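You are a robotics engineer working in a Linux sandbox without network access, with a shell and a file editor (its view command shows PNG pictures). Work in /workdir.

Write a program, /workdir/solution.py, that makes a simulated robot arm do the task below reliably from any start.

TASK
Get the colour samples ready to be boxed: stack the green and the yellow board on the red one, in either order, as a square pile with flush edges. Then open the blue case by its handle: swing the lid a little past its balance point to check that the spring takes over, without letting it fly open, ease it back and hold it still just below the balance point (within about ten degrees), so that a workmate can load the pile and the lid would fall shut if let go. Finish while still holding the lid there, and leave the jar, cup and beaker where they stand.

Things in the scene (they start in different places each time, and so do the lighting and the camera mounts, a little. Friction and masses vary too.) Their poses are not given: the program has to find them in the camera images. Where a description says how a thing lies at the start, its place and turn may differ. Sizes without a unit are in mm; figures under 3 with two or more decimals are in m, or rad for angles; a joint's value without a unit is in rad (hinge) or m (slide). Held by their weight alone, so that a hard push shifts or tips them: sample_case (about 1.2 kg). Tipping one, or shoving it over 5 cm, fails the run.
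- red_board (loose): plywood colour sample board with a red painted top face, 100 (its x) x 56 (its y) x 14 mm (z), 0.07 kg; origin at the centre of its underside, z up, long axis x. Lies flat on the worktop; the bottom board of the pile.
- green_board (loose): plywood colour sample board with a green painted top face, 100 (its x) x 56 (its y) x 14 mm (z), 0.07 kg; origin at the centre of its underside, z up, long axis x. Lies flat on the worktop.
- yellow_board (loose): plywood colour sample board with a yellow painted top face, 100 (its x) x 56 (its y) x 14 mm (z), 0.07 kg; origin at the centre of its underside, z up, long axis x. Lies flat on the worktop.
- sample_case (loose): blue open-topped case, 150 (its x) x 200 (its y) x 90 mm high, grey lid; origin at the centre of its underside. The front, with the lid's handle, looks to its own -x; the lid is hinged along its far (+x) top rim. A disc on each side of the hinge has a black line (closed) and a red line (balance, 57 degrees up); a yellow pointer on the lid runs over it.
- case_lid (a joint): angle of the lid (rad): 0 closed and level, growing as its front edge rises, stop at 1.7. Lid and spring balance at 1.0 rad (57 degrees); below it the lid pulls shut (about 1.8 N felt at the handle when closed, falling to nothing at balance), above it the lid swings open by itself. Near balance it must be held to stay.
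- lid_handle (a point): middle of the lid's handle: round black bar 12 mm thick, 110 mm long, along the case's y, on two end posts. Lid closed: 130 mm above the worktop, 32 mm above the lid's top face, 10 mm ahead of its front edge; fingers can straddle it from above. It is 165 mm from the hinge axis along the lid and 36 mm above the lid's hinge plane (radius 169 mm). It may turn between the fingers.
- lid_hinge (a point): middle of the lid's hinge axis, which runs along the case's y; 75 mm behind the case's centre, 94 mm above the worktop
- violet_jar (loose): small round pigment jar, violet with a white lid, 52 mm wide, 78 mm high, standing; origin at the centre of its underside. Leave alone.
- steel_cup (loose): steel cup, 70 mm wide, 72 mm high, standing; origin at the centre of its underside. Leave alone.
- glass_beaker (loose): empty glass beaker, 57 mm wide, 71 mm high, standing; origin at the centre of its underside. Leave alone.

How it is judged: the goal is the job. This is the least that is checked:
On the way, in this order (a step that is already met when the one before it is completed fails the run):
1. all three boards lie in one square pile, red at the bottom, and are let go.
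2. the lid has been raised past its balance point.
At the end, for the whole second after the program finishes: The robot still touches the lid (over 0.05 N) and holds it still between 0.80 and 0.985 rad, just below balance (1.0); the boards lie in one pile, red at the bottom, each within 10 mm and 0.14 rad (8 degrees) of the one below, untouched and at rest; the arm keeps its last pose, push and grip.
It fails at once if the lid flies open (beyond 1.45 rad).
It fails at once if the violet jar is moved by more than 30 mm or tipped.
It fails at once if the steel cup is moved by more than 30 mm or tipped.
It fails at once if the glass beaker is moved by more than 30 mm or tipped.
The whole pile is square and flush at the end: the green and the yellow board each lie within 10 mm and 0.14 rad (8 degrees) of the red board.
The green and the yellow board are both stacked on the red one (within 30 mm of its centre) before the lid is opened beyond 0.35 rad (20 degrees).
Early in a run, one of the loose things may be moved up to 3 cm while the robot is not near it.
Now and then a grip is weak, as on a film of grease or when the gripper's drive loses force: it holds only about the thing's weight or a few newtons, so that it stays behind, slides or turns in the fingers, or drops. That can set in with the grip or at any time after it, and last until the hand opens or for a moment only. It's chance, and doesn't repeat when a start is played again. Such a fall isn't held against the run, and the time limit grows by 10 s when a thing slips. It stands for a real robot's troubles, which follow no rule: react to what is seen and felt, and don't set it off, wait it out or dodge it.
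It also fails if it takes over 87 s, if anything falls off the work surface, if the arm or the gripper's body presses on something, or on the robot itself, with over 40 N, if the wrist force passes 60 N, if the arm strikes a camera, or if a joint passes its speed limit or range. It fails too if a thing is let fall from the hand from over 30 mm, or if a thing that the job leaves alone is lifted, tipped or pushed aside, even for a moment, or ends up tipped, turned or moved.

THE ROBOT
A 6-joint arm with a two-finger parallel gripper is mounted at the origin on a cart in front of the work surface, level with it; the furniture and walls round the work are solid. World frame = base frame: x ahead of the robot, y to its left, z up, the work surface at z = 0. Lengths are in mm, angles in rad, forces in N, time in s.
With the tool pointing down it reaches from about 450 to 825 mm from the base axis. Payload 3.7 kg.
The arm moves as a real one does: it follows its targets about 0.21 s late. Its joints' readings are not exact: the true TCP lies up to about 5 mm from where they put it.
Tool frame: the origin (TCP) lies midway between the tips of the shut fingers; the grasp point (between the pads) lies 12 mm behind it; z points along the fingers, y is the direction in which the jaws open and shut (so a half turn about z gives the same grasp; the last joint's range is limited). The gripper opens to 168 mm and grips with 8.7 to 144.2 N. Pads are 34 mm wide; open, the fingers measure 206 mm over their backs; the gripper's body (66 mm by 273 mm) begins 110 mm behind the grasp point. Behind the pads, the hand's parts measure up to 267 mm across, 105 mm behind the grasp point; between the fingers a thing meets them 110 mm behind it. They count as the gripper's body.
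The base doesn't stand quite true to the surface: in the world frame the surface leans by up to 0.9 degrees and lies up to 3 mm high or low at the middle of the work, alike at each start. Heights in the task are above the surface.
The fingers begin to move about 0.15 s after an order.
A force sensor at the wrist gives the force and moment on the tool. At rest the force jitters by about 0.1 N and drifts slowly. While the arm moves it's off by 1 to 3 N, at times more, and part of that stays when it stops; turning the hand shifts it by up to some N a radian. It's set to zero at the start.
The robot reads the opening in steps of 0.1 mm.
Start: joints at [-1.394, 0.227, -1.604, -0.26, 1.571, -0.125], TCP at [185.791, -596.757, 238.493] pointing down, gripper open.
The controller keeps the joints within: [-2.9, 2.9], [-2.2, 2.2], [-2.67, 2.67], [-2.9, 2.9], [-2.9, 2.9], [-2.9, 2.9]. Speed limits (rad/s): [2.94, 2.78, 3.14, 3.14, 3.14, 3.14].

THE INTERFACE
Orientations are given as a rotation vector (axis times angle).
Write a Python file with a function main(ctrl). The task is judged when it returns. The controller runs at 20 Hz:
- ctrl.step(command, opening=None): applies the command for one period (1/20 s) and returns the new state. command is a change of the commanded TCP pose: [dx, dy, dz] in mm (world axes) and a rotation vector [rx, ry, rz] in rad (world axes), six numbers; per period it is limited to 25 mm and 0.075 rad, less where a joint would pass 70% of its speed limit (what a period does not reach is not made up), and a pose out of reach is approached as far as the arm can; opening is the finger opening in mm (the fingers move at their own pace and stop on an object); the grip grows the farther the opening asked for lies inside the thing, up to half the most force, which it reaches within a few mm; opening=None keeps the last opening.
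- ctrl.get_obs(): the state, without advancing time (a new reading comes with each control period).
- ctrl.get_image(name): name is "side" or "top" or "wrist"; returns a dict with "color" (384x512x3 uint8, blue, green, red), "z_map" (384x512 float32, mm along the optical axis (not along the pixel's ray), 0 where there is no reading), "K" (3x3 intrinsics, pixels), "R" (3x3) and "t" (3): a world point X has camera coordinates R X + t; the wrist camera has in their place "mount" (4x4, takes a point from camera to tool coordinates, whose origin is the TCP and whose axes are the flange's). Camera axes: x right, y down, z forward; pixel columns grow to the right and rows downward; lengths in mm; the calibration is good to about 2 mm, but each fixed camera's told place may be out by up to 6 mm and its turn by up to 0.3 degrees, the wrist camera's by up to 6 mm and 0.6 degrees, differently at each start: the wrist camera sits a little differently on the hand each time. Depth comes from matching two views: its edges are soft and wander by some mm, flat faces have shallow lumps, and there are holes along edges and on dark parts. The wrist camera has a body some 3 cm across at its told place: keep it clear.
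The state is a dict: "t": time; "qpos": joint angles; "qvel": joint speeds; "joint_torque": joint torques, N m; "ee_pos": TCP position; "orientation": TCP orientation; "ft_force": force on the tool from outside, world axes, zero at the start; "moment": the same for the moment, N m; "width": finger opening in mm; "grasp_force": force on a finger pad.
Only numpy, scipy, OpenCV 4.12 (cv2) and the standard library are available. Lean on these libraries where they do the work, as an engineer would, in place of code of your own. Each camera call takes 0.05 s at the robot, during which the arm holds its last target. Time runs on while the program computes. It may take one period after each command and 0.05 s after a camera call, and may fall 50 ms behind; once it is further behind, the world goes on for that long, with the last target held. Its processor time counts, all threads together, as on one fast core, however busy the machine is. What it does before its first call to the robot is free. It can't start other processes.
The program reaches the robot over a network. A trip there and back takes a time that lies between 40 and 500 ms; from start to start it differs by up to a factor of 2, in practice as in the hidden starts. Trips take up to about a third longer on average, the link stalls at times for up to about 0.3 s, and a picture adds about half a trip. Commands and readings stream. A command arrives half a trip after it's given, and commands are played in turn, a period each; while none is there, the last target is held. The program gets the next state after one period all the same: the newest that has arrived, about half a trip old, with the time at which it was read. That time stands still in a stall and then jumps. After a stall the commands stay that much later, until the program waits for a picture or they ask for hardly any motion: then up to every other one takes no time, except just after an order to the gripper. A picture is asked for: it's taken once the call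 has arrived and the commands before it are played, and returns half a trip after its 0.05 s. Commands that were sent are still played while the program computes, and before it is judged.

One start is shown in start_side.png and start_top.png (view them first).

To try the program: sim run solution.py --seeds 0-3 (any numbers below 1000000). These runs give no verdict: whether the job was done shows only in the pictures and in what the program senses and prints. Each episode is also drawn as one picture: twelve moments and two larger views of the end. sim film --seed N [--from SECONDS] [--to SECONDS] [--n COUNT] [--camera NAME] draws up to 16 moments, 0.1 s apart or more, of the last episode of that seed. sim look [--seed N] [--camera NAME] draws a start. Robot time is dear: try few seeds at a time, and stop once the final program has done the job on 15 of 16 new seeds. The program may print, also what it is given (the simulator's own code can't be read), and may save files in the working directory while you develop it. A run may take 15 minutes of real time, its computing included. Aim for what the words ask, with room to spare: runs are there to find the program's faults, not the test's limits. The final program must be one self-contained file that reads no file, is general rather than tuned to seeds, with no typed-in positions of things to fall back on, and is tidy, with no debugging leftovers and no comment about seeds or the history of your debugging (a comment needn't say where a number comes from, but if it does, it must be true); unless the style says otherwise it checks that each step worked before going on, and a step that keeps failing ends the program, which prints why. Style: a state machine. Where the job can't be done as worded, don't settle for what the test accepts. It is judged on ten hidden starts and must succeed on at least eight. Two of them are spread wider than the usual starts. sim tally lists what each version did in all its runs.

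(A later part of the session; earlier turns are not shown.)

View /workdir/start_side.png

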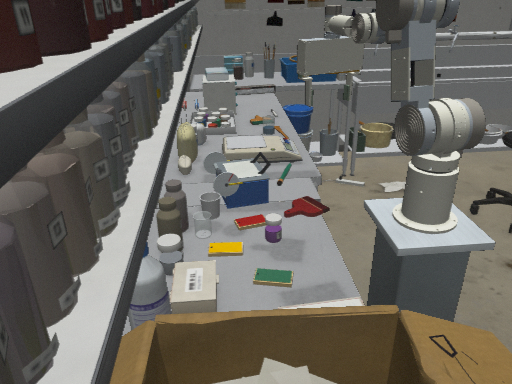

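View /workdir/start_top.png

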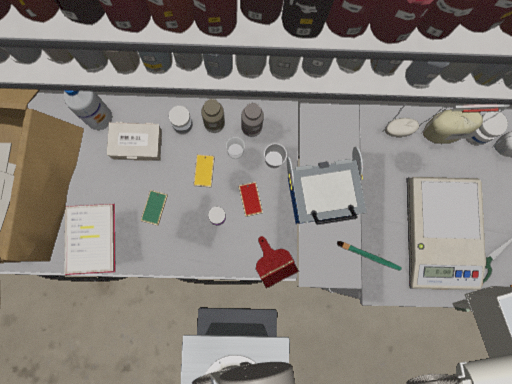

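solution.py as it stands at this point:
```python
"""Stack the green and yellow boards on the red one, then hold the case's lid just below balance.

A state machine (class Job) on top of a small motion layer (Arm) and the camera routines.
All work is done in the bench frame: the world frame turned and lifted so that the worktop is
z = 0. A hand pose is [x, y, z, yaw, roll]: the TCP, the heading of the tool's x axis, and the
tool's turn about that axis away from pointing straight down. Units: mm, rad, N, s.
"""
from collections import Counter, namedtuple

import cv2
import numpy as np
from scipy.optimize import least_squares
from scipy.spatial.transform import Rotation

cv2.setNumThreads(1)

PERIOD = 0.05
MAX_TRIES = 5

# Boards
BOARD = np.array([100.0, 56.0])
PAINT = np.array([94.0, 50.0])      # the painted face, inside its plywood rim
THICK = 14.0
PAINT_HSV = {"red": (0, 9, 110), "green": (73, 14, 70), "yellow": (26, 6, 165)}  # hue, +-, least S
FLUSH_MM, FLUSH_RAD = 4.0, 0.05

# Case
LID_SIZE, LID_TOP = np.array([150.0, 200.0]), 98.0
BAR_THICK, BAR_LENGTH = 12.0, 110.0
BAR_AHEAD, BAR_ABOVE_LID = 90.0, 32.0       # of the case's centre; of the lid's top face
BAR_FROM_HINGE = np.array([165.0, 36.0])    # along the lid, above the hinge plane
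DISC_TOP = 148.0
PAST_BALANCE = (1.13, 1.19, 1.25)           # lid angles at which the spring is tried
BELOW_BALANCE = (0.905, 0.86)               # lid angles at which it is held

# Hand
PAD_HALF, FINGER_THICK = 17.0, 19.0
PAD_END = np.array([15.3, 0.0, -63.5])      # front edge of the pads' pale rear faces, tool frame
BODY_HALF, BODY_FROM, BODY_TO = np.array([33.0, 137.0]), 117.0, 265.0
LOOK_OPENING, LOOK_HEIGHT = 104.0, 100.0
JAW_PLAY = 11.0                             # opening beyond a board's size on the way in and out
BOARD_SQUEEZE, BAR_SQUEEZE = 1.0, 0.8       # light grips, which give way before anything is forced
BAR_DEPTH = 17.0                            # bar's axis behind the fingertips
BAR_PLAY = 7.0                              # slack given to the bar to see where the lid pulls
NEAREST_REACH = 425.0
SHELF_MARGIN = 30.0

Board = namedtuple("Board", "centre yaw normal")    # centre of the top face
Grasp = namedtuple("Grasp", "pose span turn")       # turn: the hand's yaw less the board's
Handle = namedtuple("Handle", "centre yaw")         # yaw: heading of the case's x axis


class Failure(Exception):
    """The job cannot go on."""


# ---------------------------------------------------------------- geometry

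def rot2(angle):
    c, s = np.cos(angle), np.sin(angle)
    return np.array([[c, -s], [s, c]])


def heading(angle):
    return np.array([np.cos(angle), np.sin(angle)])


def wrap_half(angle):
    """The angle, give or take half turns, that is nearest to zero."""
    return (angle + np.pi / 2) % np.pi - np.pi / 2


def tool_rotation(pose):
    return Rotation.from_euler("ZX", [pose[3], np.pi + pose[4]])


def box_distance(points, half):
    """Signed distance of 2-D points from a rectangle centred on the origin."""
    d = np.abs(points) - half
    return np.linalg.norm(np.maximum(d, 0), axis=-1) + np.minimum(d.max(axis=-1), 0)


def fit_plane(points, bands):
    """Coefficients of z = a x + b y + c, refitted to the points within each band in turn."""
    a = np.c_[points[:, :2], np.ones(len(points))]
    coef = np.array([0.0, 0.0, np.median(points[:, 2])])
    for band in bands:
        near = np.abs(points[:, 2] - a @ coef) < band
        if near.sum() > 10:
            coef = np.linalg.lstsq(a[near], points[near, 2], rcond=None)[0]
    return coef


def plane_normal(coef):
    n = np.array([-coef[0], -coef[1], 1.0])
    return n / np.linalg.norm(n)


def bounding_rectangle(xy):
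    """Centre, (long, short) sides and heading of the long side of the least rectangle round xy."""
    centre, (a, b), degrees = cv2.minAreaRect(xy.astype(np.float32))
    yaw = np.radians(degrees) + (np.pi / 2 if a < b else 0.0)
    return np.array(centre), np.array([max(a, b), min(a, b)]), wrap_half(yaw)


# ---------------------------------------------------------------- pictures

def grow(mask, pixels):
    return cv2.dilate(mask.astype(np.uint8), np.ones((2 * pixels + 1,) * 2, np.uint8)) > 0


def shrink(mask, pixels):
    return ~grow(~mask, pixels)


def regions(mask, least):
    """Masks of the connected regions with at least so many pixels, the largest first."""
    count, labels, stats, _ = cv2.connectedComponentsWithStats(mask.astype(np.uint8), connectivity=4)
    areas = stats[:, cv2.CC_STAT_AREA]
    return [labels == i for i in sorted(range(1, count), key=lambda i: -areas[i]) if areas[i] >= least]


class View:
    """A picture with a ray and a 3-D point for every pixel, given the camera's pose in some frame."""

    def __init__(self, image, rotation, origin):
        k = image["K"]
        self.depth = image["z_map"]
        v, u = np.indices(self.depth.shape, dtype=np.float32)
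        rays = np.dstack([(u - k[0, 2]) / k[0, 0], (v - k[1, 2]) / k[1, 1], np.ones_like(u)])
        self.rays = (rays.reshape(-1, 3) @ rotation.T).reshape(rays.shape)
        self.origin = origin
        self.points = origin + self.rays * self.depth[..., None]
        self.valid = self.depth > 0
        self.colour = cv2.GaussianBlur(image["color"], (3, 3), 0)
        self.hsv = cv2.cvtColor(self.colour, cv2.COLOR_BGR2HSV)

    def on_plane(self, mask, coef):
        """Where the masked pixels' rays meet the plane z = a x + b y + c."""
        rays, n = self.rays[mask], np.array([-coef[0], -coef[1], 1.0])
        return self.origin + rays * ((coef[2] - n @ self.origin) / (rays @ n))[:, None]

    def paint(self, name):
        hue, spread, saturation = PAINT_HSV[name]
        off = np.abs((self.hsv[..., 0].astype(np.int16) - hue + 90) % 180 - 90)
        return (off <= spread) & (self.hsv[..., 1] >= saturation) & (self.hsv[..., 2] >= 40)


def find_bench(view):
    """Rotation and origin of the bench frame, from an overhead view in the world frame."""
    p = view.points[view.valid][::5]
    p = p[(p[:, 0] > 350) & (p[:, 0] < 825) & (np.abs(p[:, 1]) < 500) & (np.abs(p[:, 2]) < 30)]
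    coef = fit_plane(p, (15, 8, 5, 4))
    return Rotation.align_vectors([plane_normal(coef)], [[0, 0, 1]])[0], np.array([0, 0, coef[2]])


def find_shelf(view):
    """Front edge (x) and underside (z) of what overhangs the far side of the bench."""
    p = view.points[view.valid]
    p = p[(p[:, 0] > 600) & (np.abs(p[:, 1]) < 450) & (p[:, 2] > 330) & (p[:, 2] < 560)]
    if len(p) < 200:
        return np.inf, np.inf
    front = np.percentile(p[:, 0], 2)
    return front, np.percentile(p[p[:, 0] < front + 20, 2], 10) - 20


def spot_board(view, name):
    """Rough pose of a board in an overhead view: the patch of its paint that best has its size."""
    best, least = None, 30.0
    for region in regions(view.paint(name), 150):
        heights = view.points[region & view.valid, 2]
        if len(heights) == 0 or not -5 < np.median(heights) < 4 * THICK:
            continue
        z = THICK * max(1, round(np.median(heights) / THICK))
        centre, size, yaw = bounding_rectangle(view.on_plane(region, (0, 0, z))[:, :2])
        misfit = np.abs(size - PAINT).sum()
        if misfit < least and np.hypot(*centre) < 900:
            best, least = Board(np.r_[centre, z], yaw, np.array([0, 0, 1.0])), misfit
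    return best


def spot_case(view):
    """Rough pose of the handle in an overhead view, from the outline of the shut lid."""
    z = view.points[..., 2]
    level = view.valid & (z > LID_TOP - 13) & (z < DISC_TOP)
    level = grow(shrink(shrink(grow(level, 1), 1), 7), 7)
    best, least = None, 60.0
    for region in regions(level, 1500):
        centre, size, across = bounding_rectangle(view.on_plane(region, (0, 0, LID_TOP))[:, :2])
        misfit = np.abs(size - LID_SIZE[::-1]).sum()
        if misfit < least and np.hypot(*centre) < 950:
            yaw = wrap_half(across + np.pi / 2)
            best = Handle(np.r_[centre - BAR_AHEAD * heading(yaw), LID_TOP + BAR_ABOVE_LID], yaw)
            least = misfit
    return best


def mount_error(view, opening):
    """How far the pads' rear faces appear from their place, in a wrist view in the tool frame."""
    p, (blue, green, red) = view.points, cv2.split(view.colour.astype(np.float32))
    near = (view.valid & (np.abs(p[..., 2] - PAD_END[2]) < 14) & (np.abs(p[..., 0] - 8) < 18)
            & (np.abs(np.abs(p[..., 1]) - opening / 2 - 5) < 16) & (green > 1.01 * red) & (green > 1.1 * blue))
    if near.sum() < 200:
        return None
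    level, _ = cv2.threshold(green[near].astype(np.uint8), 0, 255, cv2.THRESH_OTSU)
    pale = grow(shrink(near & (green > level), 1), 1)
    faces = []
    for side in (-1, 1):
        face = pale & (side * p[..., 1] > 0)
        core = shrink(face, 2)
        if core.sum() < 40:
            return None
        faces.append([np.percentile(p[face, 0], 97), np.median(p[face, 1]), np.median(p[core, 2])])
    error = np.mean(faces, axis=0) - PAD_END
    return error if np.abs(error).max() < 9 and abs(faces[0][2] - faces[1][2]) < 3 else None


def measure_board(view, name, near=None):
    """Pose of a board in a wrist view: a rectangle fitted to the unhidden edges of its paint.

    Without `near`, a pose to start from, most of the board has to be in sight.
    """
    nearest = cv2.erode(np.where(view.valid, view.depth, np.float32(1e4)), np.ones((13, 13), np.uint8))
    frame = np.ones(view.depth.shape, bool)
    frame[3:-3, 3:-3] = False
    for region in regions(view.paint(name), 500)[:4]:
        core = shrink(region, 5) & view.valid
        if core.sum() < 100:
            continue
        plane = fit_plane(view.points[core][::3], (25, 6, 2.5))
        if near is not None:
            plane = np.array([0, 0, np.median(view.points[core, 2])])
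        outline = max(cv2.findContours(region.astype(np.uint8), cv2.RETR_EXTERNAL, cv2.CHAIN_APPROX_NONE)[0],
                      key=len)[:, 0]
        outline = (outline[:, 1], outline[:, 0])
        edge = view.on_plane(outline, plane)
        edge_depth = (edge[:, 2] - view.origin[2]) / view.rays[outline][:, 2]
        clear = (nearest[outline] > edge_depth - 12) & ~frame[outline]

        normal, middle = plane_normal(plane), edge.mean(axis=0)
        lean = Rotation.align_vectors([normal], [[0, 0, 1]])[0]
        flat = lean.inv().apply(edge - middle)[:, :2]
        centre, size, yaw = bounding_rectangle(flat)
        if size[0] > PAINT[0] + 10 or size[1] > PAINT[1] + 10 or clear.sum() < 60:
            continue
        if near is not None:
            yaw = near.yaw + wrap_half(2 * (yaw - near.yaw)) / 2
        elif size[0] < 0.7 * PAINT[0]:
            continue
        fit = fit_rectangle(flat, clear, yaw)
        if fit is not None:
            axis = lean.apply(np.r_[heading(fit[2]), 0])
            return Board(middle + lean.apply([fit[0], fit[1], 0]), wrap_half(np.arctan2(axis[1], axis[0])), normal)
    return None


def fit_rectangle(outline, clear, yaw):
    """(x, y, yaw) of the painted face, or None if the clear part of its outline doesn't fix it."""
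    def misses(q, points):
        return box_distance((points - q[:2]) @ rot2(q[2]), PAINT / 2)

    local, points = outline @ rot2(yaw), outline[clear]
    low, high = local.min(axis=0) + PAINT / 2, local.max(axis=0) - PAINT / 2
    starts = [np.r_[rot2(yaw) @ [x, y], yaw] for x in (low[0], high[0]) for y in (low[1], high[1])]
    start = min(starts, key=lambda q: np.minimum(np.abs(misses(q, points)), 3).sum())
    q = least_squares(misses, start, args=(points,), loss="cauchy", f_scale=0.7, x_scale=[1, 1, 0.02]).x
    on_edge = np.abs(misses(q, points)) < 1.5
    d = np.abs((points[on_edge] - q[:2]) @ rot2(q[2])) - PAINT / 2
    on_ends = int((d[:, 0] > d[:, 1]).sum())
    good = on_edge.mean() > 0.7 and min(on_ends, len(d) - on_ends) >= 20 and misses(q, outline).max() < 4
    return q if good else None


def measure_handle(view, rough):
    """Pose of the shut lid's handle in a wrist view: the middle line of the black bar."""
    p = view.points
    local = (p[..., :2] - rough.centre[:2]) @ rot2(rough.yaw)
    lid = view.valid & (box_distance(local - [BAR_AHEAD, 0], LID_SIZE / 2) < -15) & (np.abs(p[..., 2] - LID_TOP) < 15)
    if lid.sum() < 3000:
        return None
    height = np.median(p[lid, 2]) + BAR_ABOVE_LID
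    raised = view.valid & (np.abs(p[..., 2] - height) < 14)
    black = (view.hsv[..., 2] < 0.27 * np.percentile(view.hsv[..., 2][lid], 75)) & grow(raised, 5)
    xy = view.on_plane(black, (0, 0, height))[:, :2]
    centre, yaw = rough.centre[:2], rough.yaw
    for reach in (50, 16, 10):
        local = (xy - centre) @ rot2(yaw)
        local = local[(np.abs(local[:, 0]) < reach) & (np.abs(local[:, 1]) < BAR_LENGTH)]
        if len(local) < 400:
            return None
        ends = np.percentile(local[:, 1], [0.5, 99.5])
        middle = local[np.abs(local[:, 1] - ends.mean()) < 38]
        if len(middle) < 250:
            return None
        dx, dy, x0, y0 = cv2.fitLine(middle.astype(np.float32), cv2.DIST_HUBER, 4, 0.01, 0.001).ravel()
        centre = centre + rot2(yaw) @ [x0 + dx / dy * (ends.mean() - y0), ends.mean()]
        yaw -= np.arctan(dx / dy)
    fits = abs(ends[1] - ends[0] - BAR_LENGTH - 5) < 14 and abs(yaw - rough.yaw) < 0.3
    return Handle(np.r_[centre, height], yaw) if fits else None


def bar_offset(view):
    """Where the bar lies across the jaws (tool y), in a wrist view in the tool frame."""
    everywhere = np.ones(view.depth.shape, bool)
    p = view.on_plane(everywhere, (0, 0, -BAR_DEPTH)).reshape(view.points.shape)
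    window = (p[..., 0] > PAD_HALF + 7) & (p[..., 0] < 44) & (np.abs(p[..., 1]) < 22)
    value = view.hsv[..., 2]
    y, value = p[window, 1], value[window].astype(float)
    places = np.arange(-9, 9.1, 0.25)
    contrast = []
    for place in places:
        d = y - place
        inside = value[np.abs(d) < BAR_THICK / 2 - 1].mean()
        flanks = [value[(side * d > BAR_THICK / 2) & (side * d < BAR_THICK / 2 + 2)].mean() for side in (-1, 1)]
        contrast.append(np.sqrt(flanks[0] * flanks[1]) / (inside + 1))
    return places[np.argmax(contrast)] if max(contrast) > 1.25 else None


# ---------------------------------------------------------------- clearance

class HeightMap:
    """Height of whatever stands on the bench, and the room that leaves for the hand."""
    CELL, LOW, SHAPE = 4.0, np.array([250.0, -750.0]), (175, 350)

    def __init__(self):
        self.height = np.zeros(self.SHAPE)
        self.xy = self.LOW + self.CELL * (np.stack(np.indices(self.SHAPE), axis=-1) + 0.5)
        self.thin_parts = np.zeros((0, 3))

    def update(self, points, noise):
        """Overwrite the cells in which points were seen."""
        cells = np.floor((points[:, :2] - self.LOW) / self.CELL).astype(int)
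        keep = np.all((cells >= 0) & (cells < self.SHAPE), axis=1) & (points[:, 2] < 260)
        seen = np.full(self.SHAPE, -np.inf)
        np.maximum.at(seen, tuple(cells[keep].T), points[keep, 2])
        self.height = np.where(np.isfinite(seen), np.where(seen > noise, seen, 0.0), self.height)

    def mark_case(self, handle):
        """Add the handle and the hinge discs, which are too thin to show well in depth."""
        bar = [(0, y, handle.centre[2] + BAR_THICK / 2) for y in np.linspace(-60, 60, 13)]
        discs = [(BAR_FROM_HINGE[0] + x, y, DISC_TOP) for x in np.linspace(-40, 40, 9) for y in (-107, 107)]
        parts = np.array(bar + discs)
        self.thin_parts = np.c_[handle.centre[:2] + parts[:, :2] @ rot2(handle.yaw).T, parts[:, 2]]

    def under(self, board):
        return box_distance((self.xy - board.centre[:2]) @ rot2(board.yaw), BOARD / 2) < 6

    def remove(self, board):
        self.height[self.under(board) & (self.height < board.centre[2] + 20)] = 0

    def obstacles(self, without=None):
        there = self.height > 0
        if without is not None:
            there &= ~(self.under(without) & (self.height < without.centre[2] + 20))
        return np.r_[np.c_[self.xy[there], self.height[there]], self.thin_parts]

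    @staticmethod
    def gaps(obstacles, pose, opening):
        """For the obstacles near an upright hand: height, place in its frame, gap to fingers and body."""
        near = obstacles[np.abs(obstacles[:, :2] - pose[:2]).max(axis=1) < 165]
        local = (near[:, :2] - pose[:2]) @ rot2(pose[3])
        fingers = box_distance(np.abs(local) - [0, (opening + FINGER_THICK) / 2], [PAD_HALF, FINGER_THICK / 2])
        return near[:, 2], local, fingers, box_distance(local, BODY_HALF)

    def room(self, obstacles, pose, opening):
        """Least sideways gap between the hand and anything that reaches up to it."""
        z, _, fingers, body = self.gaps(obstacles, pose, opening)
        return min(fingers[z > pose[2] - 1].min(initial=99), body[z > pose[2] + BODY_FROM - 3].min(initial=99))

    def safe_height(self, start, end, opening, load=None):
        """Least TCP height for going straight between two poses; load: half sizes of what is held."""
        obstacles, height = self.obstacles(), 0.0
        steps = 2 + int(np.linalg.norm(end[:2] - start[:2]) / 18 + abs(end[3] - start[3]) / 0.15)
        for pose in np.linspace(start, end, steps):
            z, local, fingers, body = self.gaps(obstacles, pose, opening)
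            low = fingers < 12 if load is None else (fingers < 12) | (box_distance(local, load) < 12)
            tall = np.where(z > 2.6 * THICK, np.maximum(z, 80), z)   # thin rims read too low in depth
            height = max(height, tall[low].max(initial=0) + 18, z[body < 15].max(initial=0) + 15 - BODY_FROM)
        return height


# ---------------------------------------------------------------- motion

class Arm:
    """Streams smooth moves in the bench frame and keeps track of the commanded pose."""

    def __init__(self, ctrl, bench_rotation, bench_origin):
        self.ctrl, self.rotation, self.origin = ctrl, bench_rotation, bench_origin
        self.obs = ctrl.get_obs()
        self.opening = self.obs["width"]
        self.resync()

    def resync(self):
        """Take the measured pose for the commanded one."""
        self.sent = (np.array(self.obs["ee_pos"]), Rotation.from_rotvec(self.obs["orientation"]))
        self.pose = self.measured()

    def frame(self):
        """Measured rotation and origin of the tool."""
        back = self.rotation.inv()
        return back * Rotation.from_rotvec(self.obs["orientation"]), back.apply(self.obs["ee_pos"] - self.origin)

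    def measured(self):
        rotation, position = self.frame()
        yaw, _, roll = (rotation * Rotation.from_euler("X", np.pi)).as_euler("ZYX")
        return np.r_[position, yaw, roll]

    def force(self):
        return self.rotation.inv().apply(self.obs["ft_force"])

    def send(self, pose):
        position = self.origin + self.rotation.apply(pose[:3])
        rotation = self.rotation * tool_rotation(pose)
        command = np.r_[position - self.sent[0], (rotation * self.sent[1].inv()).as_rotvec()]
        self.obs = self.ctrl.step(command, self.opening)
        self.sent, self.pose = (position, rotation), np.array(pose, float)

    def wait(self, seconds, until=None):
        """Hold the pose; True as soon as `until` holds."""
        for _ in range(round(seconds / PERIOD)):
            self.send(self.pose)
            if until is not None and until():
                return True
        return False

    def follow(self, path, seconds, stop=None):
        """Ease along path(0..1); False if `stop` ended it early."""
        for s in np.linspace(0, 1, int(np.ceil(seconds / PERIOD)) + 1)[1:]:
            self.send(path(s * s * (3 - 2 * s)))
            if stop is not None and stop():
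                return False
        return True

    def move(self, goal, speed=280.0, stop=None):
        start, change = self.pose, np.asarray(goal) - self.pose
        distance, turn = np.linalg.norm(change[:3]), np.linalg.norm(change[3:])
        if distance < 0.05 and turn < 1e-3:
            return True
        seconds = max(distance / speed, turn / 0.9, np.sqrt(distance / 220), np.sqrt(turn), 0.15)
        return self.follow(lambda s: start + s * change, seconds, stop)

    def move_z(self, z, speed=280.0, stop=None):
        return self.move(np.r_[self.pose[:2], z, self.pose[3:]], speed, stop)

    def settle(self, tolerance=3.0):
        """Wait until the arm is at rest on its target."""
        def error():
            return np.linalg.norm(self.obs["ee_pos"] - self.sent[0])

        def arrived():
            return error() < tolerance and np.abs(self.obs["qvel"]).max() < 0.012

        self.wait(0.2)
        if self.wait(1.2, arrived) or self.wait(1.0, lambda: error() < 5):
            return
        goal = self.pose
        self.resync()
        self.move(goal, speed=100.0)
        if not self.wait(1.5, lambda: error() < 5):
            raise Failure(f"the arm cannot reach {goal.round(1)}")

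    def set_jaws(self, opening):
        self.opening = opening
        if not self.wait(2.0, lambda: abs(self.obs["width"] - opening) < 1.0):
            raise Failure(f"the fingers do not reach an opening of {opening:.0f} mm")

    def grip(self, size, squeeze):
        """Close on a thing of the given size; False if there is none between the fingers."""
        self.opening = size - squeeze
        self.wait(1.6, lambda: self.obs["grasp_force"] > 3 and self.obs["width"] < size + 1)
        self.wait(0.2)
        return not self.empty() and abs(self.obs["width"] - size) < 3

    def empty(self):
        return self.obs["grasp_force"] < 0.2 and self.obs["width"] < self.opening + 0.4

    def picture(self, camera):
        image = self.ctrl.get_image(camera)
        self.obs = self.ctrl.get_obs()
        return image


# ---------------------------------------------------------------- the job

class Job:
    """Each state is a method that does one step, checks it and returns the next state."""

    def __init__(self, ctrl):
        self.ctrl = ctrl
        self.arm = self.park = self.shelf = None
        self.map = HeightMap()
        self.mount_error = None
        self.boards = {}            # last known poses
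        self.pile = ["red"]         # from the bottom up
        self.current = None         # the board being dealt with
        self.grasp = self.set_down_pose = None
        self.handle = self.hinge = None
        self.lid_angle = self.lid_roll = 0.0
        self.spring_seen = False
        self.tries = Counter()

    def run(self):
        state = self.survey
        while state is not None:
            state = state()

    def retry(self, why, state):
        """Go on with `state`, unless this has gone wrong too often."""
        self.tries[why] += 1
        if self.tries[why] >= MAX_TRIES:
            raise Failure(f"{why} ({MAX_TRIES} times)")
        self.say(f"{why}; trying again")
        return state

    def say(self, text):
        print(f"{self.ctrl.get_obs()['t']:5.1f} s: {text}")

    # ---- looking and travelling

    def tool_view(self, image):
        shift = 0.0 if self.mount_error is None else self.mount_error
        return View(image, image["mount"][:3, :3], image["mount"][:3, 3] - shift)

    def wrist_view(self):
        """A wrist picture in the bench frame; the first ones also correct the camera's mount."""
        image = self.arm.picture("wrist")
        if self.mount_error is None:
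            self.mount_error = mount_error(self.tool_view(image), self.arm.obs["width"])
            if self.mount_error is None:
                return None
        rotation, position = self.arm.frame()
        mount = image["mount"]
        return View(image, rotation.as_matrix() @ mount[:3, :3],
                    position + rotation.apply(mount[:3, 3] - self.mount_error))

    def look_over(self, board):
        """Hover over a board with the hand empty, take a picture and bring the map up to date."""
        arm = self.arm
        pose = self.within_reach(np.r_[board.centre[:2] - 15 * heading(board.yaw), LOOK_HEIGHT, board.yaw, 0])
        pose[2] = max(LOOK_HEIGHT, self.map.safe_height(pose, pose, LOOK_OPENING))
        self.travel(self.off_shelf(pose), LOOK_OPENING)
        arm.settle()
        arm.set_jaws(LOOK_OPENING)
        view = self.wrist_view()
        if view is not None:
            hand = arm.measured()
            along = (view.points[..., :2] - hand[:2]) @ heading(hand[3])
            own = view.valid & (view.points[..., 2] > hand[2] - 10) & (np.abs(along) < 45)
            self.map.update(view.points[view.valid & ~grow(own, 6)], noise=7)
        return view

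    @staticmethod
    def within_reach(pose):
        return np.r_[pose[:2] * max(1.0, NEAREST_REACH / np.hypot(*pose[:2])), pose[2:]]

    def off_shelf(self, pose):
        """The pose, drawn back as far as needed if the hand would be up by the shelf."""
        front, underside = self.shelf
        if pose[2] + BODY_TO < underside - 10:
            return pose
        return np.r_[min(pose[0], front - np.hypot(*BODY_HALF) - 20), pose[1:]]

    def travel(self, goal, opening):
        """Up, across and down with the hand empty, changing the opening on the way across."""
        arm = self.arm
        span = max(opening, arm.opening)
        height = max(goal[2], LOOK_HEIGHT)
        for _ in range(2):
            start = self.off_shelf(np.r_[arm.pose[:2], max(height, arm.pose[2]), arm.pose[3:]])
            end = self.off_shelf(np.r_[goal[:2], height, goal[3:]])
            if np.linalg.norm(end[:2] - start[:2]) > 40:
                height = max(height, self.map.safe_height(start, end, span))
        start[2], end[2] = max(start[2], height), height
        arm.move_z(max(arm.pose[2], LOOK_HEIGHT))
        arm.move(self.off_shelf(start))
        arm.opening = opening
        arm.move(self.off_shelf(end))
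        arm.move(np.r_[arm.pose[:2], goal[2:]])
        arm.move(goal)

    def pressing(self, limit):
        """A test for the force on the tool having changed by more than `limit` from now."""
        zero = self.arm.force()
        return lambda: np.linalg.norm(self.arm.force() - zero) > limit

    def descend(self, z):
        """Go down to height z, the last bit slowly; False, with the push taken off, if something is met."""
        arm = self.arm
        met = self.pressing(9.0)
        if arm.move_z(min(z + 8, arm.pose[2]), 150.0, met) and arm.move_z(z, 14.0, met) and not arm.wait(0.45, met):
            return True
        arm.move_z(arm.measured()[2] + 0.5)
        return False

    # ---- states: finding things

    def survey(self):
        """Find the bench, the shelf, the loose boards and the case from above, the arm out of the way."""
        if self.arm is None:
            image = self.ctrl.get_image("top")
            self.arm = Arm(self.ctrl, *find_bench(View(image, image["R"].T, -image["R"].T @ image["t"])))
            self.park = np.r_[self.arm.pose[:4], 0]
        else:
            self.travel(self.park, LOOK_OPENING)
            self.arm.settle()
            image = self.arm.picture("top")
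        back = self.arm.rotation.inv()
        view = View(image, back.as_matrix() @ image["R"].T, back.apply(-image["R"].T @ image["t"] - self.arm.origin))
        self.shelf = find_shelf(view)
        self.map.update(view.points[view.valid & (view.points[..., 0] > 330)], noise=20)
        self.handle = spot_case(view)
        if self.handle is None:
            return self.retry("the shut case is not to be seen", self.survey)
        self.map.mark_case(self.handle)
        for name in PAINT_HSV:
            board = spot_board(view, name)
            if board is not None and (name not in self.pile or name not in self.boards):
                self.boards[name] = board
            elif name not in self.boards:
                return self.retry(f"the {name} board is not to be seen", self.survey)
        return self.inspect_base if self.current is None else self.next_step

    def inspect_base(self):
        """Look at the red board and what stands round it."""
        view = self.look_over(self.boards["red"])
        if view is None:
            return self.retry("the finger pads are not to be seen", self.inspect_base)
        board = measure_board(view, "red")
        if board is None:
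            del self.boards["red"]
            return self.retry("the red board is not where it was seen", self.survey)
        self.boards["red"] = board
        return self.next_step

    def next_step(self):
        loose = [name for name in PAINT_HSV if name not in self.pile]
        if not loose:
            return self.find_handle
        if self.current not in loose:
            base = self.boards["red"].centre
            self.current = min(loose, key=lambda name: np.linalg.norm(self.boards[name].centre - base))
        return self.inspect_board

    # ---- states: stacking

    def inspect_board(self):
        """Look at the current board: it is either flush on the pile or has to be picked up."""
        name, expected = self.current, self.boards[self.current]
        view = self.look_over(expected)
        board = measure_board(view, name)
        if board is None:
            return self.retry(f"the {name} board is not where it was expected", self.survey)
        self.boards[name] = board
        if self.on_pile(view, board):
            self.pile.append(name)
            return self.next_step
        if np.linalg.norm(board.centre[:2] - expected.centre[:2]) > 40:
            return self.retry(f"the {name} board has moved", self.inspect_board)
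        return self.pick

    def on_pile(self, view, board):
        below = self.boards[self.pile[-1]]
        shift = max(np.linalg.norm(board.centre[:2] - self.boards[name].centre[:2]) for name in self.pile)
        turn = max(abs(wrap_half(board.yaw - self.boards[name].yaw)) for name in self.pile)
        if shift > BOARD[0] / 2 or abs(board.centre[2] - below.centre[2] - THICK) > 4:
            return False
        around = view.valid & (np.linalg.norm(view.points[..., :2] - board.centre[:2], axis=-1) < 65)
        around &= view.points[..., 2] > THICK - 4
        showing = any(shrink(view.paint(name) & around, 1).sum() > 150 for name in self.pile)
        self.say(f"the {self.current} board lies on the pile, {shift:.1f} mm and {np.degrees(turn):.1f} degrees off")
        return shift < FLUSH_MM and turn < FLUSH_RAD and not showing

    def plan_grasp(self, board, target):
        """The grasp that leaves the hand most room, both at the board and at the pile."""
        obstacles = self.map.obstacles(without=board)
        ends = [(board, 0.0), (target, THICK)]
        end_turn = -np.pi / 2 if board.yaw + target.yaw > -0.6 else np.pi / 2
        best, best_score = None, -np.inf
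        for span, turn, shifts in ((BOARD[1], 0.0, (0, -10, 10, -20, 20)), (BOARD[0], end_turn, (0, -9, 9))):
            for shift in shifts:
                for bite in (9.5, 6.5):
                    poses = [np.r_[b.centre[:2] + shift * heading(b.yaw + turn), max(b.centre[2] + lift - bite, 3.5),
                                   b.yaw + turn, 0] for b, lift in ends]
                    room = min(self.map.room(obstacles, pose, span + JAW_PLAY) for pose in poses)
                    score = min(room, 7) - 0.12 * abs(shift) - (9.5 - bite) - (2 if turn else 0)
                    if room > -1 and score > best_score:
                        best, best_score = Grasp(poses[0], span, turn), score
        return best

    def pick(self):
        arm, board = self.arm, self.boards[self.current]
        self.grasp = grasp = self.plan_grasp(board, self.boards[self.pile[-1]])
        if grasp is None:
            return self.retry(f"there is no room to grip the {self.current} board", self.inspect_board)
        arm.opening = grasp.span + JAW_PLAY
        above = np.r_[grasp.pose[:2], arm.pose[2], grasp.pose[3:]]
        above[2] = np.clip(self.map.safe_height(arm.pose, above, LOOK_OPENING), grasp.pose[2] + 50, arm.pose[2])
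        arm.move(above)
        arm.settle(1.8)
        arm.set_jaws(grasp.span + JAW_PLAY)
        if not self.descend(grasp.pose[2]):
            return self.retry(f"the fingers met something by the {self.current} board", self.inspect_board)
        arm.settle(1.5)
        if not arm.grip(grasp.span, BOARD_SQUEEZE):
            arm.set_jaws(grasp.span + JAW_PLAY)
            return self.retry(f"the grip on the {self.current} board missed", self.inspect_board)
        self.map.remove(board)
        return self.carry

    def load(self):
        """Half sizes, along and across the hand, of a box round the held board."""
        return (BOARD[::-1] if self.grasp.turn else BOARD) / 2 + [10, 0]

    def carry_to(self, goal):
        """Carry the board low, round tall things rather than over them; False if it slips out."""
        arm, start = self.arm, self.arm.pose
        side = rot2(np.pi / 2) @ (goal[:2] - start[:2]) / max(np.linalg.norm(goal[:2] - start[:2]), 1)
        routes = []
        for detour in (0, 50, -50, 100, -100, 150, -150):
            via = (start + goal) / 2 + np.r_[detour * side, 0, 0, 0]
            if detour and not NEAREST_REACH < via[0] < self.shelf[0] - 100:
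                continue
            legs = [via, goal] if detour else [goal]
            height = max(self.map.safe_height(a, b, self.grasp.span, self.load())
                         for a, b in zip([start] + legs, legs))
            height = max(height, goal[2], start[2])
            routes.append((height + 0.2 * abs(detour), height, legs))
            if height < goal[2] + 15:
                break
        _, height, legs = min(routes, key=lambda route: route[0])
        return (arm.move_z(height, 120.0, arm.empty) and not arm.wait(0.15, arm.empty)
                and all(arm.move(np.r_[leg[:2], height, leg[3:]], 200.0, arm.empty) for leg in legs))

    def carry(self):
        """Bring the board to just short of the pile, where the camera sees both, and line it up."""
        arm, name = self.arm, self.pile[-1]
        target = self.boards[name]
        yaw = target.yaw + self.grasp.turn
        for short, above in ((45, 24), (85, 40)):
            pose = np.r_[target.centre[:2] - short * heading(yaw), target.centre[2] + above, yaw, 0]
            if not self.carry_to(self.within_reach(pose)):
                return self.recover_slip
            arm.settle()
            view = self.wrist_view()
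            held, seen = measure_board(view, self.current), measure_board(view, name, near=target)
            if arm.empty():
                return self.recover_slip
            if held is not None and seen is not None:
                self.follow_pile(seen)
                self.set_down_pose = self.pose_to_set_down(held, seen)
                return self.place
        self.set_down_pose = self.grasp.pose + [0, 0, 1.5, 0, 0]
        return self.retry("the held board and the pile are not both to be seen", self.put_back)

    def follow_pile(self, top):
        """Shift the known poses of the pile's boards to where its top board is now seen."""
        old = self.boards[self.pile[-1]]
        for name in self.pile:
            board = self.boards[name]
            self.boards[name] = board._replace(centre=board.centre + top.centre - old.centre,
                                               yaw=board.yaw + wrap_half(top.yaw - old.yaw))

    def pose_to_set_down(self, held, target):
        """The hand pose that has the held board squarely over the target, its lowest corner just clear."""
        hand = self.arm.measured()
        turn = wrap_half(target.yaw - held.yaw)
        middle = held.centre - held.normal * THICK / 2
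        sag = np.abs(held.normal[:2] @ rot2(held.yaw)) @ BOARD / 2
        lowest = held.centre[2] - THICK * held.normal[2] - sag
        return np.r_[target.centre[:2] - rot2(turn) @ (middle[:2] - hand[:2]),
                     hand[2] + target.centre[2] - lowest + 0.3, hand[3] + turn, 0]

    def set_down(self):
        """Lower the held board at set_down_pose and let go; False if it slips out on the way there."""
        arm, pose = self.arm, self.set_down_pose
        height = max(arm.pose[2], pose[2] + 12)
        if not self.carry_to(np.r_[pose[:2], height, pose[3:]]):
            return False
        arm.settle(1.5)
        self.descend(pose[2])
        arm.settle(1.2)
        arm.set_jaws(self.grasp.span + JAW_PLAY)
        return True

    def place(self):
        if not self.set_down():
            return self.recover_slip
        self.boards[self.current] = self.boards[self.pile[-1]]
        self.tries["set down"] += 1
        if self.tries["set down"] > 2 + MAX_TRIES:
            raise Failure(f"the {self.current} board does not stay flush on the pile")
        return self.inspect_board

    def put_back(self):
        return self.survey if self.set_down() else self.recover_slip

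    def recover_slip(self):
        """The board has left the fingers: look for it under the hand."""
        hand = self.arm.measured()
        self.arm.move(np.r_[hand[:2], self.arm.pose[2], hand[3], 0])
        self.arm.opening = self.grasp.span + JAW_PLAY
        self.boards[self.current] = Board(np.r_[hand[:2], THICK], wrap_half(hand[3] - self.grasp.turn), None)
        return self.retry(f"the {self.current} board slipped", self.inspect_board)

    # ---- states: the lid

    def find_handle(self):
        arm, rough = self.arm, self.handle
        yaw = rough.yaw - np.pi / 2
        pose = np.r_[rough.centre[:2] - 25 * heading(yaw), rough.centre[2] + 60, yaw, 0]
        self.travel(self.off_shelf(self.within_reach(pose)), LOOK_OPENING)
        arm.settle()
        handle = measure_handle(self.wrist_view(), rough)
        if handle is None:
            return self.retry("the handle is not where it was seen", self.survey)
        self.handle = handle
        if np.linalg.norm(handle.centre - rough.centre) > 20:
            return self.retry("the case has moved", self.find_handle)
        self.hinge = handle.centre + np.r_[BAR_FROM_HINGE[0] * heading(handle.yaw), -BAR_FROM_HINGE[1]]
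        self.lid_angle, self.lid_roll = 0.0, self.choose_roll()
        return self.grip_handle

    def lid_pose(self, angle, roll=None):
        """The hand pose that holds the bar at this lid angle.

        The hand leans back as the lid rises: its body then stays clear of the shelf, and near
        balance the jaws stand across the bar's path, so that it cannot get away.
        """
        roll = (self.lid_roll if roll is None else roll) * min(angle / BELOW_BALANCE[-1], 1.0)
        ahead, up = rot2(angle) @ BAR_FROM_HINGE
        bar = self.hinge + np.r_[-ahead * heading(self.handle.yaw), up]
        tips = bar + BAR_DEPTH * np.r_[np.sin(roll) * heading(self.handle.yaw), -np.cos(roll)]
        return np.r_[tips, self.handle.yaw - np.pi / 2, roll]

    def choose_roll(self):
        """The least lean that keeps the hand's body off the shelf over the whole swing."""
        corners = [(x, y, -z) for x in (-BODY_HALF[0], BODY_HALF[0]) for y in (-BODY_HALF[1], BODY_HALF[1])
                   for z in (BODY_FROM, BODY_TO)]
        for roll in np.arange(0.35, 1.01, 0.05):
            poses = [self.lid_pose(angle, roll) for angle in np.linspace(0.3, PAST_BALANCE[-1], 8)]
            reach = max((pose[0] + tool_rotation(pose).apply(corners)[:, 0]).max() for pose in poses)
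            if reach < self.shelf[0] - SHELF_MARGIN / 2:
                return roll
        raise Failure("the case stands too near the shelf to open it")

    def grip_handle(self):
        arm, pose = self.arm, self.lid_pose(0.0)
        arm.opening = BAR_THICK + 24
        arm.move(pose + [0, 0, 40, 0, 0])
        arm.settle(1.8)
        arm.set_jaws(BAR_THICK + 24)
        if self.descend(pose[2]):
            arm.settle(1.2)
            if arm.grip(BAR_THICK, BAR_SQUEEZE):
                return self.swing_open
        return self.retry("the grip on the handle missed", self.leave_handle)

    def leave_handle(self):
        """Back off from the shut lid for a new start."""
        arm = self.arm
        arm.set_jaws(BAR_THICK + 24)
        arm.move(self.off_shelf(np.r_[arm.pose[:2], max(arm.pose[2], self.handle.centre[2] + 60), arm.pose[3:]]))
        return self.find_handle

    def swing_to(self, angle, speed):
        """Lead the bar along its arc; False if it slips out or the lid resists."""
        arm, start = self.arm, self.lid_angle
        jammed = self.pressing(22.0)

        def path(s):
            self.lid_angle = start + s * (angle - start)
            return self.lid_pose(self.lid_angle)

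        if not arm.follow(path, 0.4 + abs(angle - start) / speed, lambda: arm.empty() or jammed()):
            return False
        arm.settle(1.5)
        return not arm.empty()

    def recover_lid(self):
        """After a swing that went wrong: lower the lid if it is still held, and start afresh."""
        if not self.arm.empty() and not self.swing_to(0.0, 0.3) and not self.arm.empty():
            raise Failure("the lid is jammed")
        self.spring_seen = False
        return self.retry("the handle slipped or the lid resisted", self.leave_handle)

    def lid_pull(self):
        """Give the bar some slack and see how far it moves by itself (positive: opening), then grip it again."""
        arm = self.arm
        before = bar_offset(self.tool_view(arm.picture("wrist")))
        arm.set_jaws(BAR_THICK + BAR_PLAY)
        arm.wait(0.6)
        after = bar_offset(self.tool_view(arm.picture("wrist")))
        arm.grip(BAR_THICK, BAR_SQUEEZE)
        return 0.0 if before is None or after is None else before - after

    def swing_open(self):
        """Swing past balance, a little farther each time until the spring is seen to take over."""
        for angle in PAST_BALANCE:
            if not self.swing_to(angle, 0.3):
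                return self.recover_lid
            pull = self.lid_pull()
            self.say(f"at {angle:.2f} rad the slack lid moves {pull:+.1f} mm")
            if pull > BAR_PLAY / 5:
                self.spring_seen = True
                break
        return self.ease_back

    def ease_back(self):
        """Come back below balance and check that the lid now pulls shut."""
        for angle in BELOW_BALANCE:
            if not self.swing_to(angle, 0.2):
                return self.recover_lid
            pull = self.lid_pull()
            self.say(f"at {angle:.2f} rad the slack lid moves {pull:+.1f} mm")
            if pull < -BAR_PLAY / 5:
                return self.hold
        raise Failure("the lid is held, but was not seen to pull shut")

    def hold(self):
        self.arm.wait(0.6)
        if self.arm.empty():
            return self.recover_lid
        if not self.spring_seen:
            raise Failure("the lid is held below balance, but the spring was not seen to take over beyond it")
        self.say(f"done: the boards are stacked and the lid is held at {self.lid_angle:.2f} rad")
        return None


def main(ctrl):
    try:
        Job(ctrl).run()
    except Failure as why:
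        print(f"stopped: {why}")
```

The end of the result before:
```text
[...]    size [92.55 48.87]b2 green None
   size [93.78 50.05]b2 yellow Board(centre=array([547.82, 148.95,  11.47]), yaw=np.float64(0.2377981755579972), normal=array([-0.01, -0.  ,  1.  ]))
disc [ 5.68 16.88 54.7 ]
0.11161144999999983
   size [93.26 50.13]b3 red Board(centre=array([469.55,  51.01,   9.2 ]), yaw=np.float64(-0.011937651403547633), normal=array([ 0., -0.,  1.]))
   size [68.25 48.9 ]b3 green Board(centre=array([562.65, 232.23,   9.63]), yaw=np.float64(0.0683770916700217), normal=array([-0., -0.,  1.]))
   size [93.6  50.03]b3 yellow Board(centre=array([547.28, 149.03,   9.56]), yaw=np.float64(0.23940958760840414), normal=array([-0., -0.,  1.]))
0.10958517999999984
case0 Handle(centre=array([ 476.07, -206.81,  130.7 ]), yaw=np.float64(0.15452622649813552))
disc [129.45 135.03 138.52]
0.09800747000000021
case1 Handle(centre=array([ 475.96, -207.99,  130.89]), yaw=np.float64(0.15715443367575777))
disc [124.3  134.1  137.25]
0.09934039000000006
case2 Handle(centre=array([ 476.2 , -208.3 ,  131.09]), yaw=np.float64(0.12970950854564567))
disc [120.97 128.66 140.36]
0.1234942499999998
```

```bash
cd /workdir; python3 - <<'E'
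s=open('solution.py').read()
def rep(a,b):
    global s
    assert s.count(a)==1,a
    s=s.replace(a,b)
rep("DISC_TOP = 148.0","DISC_TOP = 141.0")
rep('"green": (73, 14, 70)','"green": (70, 18, 75)')
rep('''    def misses(q, points):
        return box_distance((points - q[:2]) @ rot2(q[2]), PAINT / 2)
''','''    def misses(q, points):      # q: x, y, yaw and how far the colour bleeds over the edge
        return box_distance((points - q[:2]) @ rot2(q[2]), PAINT / 2 + q[3])
''')
rep("starts = [np.r_[rot2(yaw) @ [x, y], yaw] for","starts = [np.r_[rot2(yaw) @ [x, y], yaw, 0] for")
rep('''    q = least_squares(misses, start, args=(points,), loss="cauchy", f_scale=0.7, x_scale=[1, 1, 0.02]).x
''','''    q = least_squares(lambda q: np.r_[misses(q, points), q[3]], start, loss="soft_l1", f_scale=0.5,
                      x_scale=[1, 1, 0.02, 1], max_nfev=25).x
''')
rep("    return q if good else None","    return q[:3] if good and abs(q[3]) < 2 else None")
rep('''    def frame(self):''','''    def raise_bench(self, dz):
        """Correct the bench's height; the arm stays where it is."""
        self.origin = self.origin + self.rotation.apply([0, 0, dz])
        self.pose = self.pose - [0, 0, dz, 0, 0]

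    def frame(self):''')
rep('''    def wrist_view(self):
        """A wrist picture in the bench frame; the first ones also correct the camera's mount."""
        image = self.arm.picture("wrist")
        if self.mount_error is None:
            self.mount_error = mount_error(self.tool_view(image), self.arm.obs["width"])
            if self.mount_error is None:
                return None
        rotation''','''    def bench_view(self, image):
        rotation''')
rep('''        view = self.wrist_view()
        if view is not None:
            hand = arm.measured()
            along = (view.points[..., :2] - hand[:2]) @ heading(hand[3])
            own = view.valid & (view.points[..., 2] > hand[2] - 10) & (np.abs(along) < 45)
            self.map.update(view.points[view.valid & ~grow(own, 6)], noise=7)
        return view
''','''        image = arm.picture("wrist")
        if self.mount_error is None:
            self.mount_error = mount_error(self.tool_view(image), arm.obs["width"])
            if self.mount_error is None:
                return None
        arm.raise_bench(worktop_height(self.bench_view(image), board.centre[:2]))
        view, hand = self.bench_view(image), arm.measured()
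        along = (view.points[..., :2] - hand[:2]) @ heading(hand[3])
        own = view.valid & (view.points[..., 2] > hand[2] - 10) & (np.abs(along) < 45)
        self.map.update(view.points[view.valid & ~grow(own, 6)], noise=6)
        return view
''')
rep('''        """Hover over a board with the hand empty, take a picture and bring the map up to date."""''',
'''        """Hover over a board with the hand empty and take a picture.

        The picture also renews the bench's height and the map; the first one corrects the camera's mount.
        """''')
rep("view = self.wrist_view()\n            held",'view = self.bench_view(arm.picture("wrist"))\n            held')
rep("measure_handle(self.wrist_view(), rough)",'measure_handle(self.bench_view(arm.picture("wrist")), rough)')
rep('''def find_shelf(view):''','''def worktop_height(view, xy):
    """Height of the worktop at a place, from what a wrist view shows of it nearby."""
    p = view.points[view.valid][::7] - [*xy, 0]
    p = p[(np.hypot(p[:, 0], p[:, 1]) < 170) & (np.abs(p[:, 2]) < 25)]
    if len(p) < 500:
        return 0.0
    return fit_plane(p[p[:, 2] < np.percentile(p[:, 2], 30) + 6], (5, 2.5))[2]


def find_shelf(view):''')
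open('solution.py','w').write(s)
E
python3 t1.py | grep -E "b[0-3] "
cat > dbg_tail.py <<'E'


# ---- development wrapper
import pickle as _pk, time as _tm
_L=[];_I=[];_S=[]
class _C:
    def __init__(s,c): s.c=c
    def get_obs(s): return s.c.get_obs()
    def step(s,cmd,op=None):
        o=s.c.step(cmd,op);_L.append((_J[0].arm.pose.copy(),_J[0].arm.sent[0],op,o));return o
    def get_image(s,n):
        im=s.c.get_image(n);a=_J[0].arm;_I.append((n,im,s.c.get_obs(),_S[-1][1],a and (a.rotation.as_rotvec(),a.origin),_J[0].mount_error));return im
_J=[]
def main(ctrl):
    j=Job(_C(ctrl));_J.append(j);st=j.survey;f='d/run_%d.pk'%(_tm.time()*1000);print(f)
    if '_hook' in globals(): _hook(j)
    try:
        while st is not None:
            _S.append((ctrl.get_obs()['t'],st.__name__));st=st()
            if _S[-1][1]=='pick' and j.grasp: print('   grasp',j.grasp.pose.round(2),j.grasp.span,ctrl.get_obs()['width'],round(ctrl.get_obs()['grasp_force'],1))
            if _S[-1][1]=='find_handle': print('   handle',j.handle.centre.round(1),round(j.handle.yaw,3),j.lid_roll)
    except Failure as w: print('stopped:',w)
    finally:
        print(' '.join('%s@%.1f'%(n,t) for t,n in _S))
        _pk.dump((_L,_I,_S),open(f,'wb'))
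E
cat > go.sh <<'E'
cat solution.py dbg_tail.py $2 > dbg.py; sim run dbg.py --seeds $1
E
sh go.sh 1-2
```

```text
   size [115.47  95.99]   size [88.85 49.18]b0 red Board(centre=array([470.58,  51.85,  11.46]), yaw=np.float64(-0.00979685668435848), normal=array([ 0.  , -0.01,  1.  ]))
   size [92.55 48.92]b0 green Board(centre=array([562.07, 232.46,  12.03]), yaw=np.float64(0.06585193899213992), normal=array([-0.  , -0.01,  1.  ]))
   size [93.76 50.16]b0 yellow Board(centre=array([547.72, 149.77,  11.8 ]), yaw=np.float64(0.2397269074511097), normal=array([-0.  , -0.01,  1.  ]))
   size [54.99 27.63]b1 red None
   size [92.81 49.08]b1 green Board(centre=array([562.22, 231.64,  10.79]), yaw=np.float64(0.06467463609715529), normal=array([-0., -0.,  1.]))
   size [93.74 50.09]b1 yellow Board(centre=array([547.89, 149.02,  10.7 ]), yaw=np.float64(0.2400605661963513), normal=array([-0.,  0.,  1.]))
   size [69.94 49.37]b2 red Board(centre=array([471.01,  51.31,  11.16]), yaw=np.float64(-0.010526984558328012), normal=array([-0.01, -0.  ,  1.  ]))
   size [92.83 49.14]b2 green Board(centre=array([562.63, 231.67,  11.63]), yaw=np.float64(0.0655831860849343), normal=array([-0.01,  0.  ,  1.  ]))
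   size [93.78 50.05]b2 yellow Board(centre=array([548.21, 149.  ,  11.48]), yaw=np.float64(0.24050601193708698), normal=array([-0.01, -0.  ,  1.  ]))
   size [93.26 50.13]b3 red Board(centre=array([470.17,  51.81,   9.2 ]), yaw=np.float64(-0.01228809702148359), normal=array([ 0., -0.,  1.]))
   size [68.32 49.15]b3 green Board(centre=array([561.87, 231.71,   9.62]), yaw=np.float64(0.06618519991094218), normal=array([-0., -0.,  1.]))
   size [93.6  50.03]b3 yellow Board(centre=array([547.35, 149.04,   9.56]), yaw=np.float64(0.23933301905664583), normal=array([-0., -0.,  1.]))
seed 1: ran (53.28 s, 0.6 s of it while the program computed)
  peaks (forces smoothed over 0.04 s; joint_speed as a share of its limit): {'wrist_N': 10.6, 'joint_speed': 0.41}
  printed:
    d/run_1799214291609.pk
       grasp [548.12 149.25   4.72  -1.33   0.  ] 100.0 99.718 33.7
     19.2 s: the yellow board lies on the pile, 0.4 mm and 0.1 degrees off
       grasp [5.6204e+02 2.3271e+02 4.6300e+00 7.0000e-02 0.0000e+00] 56.0 55.772000000000006 33.8
     32.5 s: the green board lies on the pile, 0.5 mm and 0.2 degrees off
       handle [ 475.6 -207.8  133.5] 0.161 0.35
     47.2 s: at 1.13 rad the slack lid moves +3.5 mm
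     51.3 s: at 0.91 rad the slack lid moves -3.5 mm
     51.9 s: done: the boards are stacked and the lid is held at 0.91 rad
    survey@0.0 inspect_base@0.2 next_step@3.8 inspect_board@3.8 pick@5.4 carry@10.4 place@12.6 inspect_board@15.8 next_step@19.2 inspect_board@19.2 pick@21.3 carry@25.0 place@27.6 inspect_board@30.9 next_step@32.5 find_handle@32.5 grip_handle@35.8 swing_open@39.4 ease_back@47.2 hold@51.3
seed 2: ran (52.29 s, 0.58 s of it while the program computed)
  peaks (forces smoothed over 0.04 s; joint_speed as a share of its limit): {'wrist_N': 10.41, 'joint_speed': 0.34}
  printed:
    d/run_1799214291602.pk
       grasp [5.5064e+02 3.0158e+02 4.4700e+00 5.5000e-01 0.0000e+00] 56.0 55.772000000000006 33.5
     17.6 s: the yellow board lies on the pile, 0.7 mm and 0.1 degrees off
       grasp [ 6.6828e+02  1.6913e+02  4.6600e+00 -5.3000e-01  0.0000e+00] 56.0 55.772000000000006 33.6
     31.3 s: the green board lies on the pile, 1.5 mm and 0.3 degrees off
       handle [ 498.  -282.7  132.9] -0.231 0.35
     46.2 s: at 1.13 rad the slack lid moves +3.5 mm
     50.2 s: at 0.91 rad the slack lid moves -3.2 mm
     50.8 s: done: the boards are stacked and the lid is held at 0.91 rad
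    survey@0.0 inspect_base@0.3 next_step@4.2 inspect_board@4.2 pick@6.3 carry@10.1 place@12.6 inspect_board@15.8 next_step@17.6 inspect_board@17.6 pick@19.7 carry@23.2 place@26.0 inspect_board@29.4 next_step@31.3 find_handle@31.3 grip_handle@34.8 swing_open@38.5 ease_back@46.2 hold@50.2
seed 1 drawn, picture: /workdir/pics/film_14_1.png
seed 2 drawn, picture: /workdir/pics/film_14_2.png
2 run
```

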